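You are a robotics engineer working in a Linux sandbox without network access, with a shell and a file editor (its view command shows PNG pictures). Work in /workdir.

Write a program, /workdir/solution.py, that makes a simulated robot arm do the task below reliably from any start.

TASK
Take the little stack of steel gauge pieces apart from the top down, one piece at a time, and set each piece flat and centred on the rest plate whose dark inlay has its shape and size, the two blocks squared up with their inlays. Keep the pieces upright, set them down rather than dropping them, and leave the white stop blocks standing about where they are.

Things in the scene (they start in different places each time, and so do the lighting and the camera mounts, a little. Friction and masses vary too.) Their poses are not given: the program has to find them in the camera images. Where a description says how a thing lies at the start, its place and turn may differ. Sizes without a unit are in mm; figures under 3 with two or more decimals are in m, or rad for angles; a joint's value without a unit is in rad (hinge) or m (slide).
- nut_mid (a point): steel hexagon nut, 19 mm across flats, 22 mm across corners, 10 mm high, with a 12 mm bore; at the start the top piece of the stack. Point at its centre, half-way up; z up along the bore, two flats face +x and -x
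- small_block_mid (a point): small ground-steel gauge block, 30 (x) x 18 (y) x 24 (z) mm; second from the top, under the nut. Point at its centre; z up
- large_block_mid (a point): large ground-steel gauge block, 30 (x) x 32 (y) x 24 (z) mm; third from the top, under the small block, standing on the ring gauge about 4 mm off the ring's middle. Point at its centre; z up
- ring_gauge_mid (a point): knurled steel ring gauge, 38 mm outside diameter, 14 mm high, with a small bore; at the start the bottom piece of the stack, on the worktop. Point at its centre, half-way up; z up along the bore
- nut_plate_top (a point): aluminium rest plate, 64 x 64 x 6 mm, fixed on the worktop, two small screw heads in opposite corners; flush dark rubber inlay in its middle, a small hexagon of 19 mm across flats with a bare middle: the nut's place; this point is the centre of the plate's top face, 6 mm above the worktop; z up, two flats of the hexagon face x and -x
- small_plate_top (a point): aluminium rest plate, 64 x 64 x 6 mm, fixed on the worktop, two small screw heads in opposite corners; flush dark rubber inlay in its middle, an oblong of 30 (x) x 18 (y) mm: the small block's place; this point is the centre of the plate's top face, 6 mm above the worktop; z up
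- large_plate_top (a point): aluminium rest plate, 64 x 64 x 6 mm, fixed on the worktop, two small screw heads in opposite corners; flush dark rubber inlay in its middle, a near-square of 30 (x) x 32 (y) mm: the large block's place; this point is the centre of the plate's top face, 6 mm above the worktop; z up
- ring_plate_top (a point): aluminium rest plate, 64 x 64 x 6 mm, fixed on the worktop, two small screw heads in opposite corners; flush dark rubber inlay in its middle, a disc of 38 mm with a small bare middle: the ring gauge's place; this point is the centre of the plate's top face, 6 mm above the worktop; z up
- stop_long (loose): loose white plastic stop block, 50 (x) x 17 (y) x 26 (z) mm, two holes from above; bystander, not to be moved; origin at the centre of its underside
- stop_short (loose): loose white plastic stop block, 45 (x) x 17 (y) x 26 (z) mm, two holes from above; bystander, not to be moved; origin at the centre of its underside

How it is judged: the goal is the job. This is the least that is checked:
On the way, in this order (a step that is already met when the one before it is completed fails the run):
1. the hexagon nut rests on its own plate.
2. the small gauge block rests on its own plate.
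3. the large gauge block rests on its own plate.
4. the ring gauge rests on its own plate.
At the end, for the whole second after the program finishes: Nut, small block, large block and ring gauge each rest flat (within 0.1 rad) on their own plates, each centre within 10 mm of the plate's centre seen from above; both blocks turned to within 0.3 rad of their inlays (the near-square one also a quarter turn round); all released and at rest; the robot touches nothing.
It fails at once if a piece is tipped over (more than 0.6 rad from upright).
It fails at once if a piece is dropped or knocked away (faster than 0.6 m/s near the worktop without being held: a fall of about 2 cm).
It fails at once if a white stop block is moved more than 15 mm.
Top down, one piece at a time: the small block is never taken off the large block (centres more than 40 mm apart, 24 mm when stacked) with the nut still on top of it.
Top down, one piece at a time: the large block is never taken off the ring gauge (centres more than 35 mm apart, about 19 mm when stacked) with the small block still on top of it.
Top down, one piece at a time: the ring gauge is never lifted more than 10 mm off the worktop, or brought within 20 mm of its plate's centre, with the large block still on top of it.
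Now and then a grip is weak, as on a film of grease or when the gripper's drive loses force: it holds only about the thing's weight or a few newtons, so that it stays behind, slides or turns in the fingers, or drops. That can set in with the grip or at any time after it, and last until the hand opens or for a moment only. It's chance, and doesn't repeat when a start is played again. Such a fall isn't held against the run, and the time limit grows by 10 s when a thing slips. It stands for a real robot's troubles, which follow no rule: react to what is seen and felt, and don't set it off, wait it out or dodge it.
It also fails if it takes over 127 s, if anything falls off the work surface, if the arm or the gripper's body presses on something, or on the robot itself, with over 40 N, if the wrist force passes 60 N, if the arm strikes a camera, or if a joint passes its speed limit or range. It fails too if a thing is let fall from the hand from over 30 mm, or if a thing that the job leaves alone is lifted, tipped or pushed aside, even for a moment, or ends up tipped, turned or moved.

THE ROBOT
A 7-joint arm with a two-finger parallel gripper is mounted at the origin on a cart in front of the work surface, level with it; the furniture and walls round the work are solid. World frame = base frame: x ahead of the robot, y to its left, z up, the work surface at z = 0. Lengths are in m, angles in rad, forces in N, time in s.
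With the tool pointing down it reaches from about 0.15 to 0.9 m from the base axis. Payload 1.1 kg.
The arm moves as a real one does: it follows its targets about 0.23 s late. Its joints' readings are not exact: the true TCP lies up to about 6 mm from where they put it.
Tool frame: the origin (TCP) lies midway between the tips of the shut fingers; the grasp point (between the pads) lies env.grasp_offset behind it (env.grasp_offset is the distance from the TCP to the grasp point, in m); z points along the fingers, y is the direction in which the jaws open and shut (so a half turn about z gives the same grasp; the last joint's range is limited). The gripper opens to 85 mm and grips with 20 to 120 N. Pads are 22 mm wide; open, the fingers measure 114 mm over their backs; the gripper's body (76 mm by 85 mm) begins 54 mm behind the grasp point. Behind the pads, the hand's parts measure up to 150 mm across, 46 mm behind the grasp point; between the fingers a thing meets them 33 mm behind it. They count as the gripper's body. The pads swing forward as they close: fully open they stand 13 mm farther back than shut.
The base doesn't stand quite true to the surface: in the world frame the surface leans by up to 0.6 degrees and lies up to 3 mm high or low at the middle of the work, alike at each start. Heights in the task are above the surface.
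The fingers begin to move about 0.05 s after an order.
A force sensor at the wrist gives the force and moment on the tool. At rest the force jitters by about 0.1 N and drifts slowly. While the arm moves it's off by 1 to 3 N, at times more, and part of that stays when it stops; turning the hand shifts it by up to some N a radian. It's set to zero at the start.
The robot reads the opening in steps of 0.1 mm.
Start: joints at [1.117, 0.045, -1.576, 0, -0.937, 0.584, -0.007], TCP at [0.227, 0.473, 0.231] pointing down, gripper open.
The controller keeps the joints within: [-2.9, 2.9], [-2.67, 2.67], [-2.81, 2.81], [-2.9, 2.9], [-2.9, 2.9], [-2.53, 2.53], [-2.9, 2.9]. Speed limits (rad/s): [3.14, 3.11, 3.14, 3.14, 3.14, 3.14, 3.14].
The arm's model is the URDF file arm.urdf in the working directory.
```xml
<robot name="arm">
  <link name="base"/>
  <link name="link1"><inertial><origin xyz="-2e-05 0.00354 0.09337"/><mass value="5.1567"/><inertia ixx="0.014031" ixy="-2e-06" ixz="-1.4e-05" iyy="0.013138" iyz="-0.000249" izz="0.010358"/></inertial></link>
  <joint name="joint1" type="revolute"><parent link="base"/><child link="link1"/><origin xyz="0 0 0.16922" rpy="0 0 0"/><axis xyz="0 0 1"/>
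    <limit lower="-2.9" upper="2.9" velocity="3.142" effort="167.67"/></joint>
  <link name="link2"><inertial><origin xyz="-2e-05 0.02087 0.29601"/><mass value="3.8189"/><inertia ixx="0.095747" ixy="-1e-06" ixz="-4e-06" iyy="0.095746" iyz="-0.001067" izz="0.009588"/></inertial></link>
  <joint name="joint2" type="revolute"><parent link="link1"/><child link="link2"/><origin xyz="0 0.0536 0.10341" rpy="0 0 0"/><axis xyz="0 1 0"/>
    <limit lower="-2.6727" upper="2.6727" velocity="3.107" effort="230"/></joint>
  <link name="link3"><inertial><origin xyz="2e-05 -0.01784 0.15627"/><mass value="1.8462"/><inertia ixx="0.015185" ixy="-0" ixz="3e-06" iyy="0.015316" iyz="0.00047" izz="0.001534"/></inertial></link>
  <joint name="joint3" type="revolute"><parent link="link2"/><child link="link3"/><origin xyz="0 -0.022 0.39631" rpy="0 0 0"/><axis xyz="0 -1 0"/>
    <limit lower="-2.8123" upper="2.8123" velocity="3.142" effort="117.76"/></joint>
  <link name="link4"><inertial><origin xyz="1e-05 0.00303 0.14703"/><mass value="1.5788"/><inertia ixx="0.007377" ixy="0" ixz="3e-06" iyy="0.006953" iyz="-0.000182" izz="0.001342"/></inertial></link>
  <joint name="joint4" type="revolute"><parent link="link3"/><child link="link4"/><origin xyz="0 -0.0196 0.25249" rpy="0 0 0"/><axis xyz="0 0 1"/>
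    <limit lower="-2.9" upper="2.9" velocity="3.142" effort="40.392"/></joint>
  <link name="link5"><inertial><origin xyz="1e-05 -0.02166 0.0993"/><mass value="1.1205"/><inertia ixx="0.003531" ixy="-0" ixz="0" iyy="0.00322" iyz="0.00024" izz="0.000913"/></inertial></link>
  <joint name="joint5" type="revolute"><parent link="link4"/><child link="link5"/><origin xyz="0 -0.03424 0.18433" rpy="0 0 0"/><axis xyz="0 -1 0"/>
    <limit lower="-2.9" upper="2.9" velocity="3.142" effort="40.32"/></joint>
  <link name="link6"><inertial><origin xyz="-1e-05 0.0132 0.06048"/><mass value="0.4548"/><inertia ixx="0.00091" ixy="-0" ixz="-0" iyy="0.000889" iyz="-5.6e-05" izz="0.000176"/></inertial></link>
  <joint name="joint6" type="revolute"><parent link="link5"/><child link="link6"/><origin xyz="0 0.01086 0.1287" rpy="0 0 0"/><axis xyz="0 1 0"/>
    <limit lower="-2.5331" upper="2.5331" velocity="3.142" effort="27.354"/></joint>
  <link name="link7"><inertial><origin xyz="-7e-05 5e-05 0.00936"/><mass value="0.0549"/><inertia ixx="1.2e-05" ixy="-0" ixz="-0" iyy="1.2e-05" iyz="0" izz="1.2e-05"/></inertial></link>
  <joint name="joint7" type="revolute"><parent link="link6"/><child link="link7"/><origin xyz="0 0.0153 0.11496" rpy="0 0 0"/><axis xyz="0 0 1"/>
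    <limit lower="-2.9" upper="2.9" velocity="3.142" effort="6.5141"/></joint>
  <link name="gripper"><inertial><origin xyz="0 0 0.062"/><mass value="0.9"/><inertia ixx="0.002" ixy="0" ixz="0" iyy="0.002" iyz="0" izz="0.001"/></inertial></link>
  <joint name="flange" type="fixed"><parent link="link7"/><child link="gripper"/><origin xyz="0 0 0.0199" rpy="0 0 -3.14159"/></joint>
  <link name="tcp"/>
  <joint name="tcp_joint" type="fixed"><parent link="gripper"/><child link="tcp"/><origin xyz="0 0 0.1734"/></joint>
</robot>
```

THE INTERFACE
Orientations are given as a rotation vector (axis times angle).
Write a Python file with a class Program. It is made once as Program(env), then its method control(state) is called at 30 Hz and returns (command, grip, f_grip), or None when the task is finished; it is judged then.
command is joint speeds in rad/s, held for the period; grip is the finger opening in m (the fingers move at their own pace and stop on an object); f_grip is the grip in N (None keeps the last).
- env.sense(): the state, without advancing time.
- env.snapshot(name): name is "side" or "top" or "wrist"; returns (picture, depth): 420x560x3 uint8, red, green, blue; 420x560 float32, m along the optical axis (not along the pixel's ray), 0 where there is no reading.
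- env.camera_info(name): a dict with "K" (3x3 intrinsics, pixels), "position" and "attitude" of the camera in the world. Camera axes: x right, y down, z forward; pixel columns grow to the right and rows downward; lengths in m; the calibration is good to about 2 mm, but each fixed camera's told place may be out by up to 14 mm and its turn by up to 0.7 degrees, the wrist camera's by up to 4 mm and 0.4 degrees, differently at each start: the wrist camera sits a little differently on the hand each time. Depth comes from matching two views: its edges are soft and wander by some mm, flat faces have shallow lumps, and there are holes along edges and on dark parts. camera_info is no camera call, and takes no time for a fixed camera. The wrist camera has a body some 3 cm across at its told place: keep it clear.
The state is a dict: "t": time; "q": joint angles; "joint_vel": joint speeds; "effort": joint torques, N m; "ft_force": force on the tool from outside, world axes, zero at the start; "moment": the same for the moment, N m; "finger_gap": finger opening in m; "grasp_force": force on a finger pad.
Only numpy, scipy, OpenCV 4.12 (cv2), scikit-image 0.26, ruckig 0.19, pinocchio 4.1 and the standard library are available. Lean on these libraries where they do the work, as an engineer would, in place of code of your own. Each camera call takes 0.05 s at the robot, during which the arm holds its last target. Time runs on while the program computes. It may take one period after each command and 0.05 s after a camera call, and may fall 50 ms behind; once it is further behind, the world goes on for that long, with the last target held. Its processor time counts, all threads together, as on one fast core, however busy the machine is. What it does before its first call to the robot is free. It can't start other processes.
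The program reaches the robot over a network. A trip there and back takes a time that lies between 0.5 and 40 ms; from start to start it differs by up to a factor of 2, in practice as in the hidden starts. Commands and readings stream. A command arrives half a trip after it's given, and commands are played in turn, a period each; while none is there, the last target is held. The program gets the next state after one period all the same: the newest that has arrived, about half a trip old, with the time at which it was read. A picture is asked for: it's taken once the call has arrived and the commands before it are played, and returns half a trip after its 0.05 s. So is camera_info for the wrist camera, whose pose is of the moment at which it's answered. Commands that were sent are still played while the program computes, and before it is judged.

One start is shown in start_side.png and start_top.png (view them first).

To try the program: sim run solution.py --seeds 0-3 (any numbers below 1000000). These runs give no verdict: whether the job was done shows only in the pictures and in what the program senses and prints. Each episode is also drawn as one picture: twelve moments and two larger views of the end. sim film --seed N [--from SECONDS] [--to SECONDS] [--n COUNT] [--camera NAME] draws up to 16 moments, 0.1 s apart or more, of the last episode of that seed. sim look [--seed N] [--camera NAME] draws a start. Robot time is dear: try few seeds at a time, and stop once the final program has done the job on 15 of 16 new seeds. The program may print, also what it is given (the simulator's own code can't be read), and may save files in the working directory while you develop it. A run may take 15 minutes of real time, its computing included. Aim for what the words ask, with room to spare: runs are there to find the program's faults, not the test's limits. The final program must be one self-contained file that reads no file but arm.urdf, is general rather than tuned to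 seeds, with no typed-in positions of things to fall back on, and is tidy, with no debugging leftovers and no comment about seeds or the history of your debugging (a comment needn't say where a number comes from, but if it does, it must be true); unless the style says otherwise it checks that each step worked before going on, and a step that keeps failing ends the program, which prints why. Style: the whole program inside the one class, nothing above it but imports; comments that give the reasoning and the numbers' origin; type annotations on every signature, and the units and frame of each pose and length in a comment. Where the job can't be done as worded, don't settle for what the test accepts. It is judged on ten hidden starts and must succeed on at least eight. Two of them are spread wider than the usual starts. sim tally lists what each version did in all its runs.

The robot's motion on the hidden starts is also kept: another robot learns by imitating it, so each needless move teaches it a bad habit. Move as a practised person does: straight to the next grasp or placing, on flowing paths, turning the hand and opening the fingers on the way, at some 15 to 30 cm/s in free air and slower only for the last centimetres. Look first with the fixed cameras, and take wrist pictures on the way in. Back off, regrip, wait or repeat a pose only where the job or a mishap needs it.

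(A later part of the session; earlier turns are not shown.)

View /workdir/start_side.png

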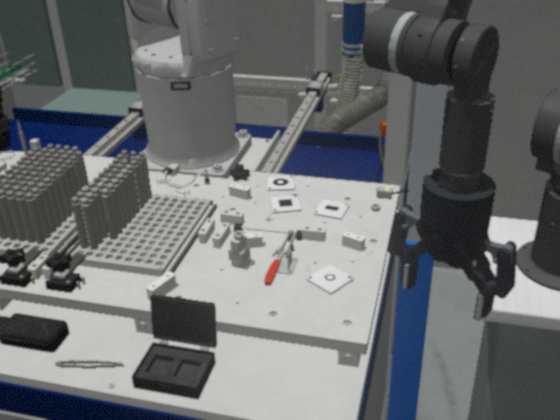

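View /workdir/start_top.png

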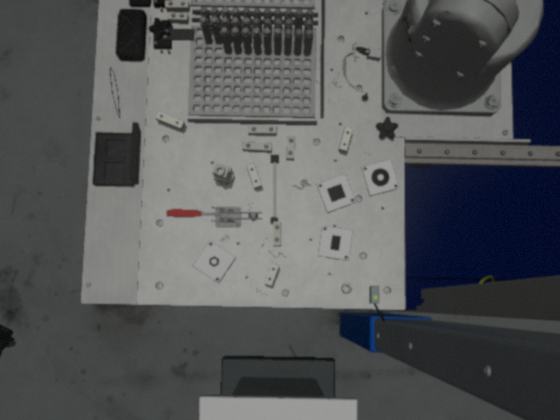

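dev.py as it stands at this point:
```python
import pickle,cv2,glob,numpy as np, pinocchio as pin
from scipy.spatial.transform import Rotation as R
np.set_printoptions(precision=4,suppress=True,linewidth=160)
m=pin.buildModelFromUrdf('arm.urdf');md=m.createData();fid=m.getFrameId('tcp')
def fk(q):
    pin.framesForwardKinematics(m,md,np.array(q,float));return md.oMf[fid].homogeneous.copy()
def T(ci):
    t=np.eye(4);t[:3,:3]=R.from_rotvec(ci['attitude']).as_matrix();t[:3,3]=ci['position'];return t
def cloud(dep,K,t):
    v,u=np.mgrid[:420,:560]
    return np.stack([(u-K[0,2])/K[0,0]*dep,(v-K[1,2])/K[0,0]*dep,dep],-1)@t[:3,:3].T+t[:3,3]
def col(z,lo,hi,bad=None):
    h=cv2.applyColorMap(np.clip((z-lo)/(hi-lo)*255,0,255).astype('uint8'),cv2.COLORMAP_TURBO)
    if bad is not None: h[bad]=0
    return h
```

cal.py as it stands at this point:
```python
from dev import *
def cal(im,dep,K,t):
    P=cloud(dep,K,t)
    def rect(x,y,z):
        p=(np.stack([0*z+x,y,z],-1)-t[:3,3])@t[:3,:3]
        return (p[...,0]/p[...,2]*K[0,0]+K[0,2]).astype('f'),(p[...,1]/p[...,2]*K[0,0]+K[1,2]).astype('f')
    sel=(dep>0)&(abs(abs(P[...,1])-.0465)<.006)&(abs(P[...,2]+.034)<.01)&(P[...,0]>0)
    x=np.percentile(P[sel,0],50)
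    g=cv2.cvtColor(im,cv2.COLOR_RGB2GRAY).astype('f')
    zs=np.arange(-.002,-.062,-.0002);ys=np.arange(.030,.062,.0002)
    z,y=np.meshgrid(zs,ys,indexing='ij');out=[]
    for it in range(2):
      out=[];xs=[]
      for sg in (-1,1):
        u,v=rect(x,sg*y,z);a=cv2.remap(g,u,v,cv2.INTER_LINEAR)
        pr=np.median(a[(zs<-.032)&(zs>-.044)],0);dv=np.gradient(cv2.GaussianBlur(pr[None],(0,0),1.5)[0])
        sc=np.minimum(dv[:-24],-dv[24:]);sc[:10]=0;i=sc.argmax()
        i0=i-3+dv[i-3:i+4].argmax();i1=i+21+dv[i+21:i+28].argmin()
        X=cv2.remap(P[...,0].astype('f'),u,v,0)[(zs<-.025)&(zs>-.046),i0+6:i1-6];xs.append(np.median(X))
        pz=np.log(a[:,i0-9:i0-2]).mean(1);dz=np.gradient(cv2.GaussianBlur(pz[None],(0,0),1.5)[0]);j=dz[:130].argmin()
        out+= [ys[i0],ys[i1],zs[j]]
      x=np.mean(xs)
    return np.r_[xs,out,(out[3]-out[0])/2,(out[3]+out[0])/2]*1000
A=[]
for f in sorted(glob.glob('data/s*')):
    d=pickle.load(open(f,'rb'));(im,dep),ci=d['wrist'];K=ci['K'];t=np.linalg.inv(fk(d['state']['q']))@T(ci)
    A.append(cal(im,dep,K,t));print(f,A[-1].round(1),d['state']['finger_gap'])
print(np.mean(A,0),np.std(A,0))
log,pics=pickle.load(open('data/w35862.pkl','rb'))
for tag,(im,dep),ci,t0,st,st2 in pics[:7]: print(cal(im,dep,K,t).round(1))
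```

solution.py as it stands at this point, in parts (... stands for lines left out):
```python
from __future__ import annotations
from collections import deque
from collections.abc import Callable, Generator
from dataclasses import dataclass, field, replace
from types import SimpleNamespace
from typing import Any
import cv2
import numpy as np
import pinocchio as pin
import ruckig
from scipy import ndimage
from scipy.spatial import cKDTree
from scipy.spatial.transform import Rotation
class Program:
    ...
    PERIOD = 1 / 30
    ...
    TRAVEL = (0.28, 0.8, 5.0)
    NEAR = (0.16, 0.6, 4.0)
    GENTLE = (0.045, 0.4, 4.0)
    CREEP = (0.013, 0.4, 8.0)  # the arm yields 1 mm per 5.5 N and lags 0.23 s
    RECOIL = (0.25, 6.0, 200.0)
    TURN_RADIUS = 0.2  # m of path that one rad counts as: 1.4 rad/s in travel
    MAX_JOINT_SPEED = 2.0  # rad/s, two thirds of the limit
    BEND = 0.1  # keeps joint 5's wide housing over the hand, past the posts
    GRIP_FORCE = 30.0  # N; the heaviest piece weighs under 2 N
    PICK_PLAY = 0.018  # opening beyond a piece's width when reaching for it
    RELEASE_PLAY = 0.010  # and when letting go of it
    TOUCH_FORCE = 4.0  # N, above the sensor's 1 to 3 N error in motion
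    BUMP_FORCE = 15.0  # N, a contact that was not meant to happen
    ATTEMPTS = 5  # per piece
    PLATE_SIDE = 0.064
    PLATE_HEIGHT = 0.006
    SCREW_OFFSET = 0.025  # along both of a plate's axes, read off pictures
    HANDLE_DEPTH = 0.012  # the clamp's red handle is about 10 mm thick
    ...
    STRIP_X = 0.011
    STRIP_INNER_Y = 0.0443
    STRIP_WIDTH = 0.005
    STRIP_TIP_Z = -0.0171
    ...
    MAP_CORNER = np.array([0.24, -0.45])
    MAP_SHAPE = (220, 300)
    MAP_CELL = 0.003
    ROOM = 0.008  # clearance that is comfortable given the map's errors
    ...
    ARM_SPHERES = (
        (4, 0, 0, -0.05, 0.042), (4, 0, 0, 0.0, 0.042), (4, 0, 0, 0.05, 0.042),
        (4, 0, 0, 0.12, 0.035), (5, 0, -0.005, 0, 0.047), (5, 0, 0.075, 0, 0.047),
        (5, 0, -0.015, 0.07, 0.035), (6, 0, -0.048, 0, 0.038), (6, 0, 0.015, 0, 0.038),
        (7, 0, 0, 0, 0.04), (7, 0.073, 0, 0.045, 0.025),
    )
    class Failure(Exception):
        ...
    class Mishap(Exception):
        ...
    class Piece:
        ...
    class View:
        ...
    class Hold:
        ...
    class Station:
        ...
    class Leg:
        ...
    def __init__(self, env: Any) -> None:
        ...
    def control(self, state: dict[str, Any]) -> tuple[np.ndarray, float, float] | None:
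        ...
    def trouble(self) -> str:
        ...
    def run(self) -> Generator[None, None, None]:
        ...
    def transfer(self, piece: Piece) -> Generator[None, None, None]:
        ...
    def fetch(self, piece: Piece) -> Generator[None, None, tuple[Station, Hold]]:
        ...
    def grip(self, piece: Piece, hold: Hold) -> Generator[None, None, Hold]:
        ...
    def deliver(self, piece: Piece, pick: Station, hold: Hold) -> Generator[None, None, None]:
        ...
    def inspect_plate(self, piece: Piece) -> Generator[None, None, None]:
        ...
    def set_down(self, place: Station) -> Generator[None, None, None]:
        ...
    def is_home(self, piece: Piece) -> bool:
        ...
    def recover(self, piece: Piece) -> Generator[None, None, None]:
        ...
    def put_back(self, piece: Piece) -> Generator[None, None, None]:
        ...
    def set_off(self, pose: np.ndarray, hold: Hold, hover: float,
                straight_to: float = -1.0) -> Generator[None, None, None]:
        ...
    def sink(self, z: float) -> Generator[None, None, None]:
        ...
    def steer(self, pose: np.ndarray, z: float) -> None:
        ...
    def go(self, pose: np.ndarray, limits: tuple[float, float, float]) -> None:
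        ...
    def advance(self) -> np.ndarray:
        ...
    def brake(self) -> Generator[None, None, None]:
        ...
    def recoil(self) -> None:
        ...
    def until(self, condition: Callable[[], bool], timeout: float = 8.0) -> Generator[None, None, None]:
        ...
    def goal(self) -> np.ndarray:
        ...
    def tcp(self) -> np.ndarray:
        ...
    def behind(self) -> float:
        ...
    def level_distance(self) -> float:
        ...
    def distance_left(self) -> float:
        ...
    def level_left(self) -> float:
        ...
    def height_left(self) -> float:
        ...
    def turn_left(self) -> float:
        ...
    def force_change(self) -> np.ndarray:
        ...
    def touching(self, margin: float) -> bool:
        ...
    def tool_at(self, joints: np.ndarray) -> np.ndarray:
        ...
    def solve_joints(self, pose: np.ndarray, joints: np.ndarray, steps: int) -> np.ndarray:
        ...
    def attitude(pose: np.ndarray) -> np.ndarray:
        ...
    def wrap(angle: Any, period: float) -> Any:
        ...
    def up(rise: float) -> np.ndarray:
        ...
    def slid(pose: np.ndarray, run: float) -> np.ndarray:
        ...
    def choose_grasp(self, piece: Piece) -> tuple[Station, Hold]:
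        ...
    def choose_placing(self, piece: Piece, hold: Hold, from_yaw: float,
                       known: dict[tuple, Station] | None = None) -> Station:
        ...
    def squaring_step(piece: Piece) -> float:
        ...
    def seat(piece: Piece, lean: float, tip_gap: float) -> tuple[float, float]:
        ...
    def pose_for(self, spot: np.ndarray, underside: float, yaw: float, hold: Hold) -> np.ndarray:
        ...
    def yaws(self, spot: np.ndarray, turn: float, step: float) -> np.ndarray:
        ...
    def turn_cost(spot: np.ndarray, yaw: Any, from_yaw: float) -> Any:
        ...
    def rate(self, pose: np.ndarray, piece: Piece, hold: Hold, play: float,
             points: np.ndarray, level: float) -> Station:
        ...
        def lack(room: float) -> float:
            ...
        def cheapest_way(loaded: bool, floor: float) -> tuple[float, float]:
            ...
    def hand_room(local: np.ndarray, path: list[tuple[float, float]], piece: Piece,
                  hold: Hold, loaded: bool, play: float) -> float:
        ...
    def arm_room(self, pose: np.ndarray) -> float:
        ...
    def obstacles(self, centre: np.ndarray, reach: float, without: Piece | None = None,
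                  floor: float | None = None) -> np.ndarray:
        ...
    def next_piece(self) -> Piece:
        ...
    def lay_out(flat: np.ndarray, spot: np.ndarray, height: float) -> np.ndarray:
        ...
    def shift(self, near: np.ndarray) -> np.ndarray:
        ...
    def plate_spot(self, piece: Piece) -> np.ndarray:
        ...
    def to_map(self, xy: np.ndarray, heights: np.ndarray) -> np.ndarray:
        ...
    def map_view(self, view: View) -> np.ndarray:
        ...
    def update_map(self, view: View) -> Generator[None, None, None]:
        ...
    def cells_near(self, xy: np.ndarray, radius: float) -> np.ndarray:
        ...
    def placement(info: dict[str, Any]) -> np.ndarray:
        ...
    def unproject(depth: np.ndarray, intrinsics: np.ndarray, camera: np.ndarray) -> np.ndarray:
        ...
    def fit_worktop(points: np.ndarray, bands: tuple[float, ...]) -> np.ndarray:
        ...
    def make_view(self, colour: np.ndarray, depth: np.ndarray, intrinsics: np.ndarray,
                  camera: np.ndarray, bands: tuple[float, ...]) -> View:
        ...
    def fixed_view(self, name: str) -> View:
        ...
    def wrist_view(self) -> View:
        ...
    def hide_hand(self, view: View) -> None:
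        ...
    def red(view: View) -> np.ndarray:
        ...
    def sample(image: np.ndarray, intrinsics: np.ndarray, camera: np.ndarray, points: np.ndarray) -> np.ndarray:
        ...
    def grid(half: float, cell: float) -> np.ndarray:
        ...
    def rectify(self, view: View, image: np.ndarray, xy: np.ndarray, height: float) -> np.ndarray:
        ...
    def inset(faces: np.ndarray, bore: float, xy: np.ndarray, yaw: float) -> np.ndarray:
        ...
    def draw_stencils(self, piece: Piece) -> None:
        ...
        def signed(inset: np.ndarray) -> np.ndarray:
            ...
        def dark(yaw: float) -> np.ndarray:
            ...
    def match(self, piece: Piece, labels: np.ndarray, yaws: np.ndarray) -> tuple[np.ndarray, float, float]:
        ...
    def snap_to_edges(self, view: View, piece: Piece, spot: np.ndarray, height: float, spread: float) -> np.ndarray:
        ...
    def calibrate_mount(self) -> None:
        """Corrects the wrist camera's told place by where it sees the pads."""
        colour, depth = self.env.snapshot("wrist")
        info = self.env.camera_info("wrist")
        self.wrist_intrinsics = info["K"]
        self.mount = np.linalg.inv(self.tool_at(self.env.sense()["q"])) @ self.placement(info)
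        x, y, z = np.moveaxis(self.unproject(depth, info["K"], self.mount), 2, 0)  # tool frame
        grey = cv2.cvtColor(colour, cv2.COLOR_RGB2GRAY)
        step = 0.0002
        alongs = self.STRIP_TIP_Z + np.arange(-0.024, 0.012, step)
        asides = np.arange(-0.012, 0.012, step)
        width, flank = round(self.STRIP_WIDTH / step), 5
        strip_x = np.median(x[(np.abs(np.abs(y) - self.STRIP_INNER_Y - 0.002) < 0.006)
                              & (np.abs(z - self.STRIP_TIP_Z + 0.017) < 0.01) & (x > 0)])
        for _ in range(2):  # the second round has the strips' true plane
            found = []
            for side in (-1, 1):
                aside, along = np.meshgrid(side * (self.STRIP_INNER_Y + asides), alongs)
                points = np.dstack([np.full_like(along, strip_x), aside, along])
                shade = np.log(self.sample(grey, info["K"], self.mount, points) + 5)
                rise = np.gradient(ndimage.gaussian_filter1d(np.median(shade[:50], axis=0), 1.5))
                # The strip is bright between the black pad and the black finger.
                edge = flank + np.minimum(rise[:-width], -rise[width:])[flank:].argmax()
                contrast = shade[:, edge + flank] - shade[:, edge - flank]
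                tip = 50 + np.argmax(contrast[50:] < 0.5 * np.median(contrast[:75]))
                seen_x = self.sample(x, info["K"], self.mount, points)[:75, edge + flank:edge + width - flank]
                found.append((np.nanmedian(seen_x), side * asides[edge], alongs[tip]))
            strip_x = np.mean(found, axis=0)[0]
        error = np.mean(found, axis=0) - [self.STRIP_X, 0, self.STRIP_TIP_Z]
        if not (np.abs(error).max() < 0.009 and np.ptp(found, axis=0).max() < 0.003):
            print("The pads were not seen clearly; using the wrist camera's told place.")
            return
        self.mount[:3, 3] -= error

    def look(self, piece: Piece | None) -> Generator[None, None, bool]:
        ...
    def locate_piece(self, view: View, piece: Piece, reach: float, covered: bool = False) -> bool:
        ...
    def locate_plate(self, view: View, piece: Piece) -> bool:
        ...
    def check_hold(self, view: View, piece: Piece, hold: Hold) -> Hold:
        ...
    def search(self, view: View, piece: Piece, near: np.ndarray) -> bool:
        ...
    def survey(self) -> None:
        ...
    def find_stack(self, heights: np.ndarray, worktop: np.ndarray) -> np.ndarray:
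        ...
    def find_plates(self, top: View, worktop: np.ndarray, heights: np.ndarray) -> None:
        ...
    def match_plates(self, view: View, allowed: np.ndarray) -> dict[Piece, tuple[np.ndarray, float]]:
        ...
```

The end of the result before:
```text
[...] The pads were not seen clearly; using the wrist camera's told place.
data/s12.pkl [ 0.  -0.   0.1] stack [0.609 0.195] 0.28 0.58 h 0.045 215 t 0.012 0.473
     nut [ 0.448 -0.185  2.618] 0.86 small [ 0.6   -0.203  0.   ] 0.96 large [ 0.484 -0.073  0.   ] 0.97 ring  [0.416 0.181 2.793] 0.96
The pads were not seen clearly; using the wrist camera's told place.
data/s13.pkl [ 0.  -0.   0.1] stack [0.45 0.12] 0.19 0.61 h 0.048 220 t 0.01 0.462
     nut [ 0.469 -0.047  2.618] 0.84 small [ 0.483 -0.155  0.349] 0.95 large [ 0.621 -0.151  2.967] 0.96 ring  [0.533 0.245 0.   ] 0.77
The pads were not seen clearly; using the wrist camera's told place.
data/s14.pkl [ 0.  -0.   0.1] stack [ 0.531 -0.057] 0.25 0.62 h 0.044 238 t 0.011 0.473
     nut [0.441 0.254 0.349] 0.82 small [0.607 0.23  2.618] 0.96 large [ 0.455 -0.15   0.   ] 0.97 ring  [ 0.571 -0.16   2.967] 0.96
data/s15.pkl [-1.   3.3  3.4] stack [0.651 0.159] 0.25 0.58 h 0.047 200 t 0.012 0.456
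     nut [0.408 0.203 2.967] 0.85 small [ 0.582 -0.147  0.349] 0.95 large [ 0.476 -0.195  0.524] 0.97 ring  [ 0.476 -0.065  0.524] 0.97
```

```bash
cd /workdir; sed 's/        error = np.mean(found, axis=0) - /        print((np.array(found)*1000).round(1).ravel())\n&/' solution.py > sdbg.py; python - <<'E'
from dev import *
import sdbg,off
off.solution=sdbg
for f in sorted(glob.glob('data/s*')):
    d,p=off.boot(f);p.calibrate_mount()
log,pics=pickle.load(open('data/w35862.pkl','rb'))
tag,(im,dep),ci,t0,st,st2=pics[4]
d,p=off.boot('data/s13.pkl')
v=p.make_view(im,dep,ci['K'],T(ci),(.004,.003,.002))
o=[cv2.convertScaleAbs(np.nan_to_num(p.rectify(v,v.grey,np.array(c)+p.grid(.045,.0002),.006))) for c in ((.465,-.045),(.53,.245))]
o=np.hstack(o);o[::50,::4]=128;o[::4,::50]=128
cv2.imwrite('pics/a.png',o)
E
```

View /workdir/pics/a.png

```text
[  9.4   1.4 -20.1   9.5   2.   -8.7]
The pads were not seen clearly; using the wrist camera's told place.
[ 10.1  -2.6 -19.7  10.2  -2.2 -18.5]
[  8.7   0.4 -18.1   8.5   0.8 -17.7]
[ 12.2   0.4 -21.3  12.4   0.4 -10.5]
The pads were not seen clearly; using the wrist camera's told place.
[ 12.7   0.6 -17.5  13.2   0.  -13.1]
The pads were not seen clearly; using the wrist camera's told place.
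[ 14.9   1.  -17.3  14.4   1.  -31.1]
The pads were not seen clearly; using the wrist camera's told place.
[ 11.3   1.2 -21.9  11.7   1.8  -8.5]
The pads were not seen clearly; using the wrist camera's told place.
[ 11.1  -1.  -20.3  12.2  -0.6 -17.1]
The pads were not seen clearly; using the wrist camera's told place.
[ 11.3  -1.2 -20.5  11.2  -1.6 -18.9]
[ 11.2   1.4 -19.1  11.3   2.4 -10.1]
The pads were not seen clearly; using the wrist camera's told place.
[  9.3  -2.2 -17.9   9.8  -2.2 -16.3]
[  8.1   0.8 -16.7   8.4   1.6 -16.5]
[ 13.2  -0.  -21.9  13.4   0.   -9.7]
The pads were not seen clearly; using the wrist camera's told place.
[ 11.6   2.2 -20.7  11.9   2.2 -10.5]
The pads were not seen clearly; using the wrist camera's told place.
[ 10.    1.2 -20.1  10.4   1.2 -12.7]
The pads were not seen clearly; using the wrist camera's told place.
[ 12.1  -3.8 -21.1  12.   -2.8 -19.9]
```

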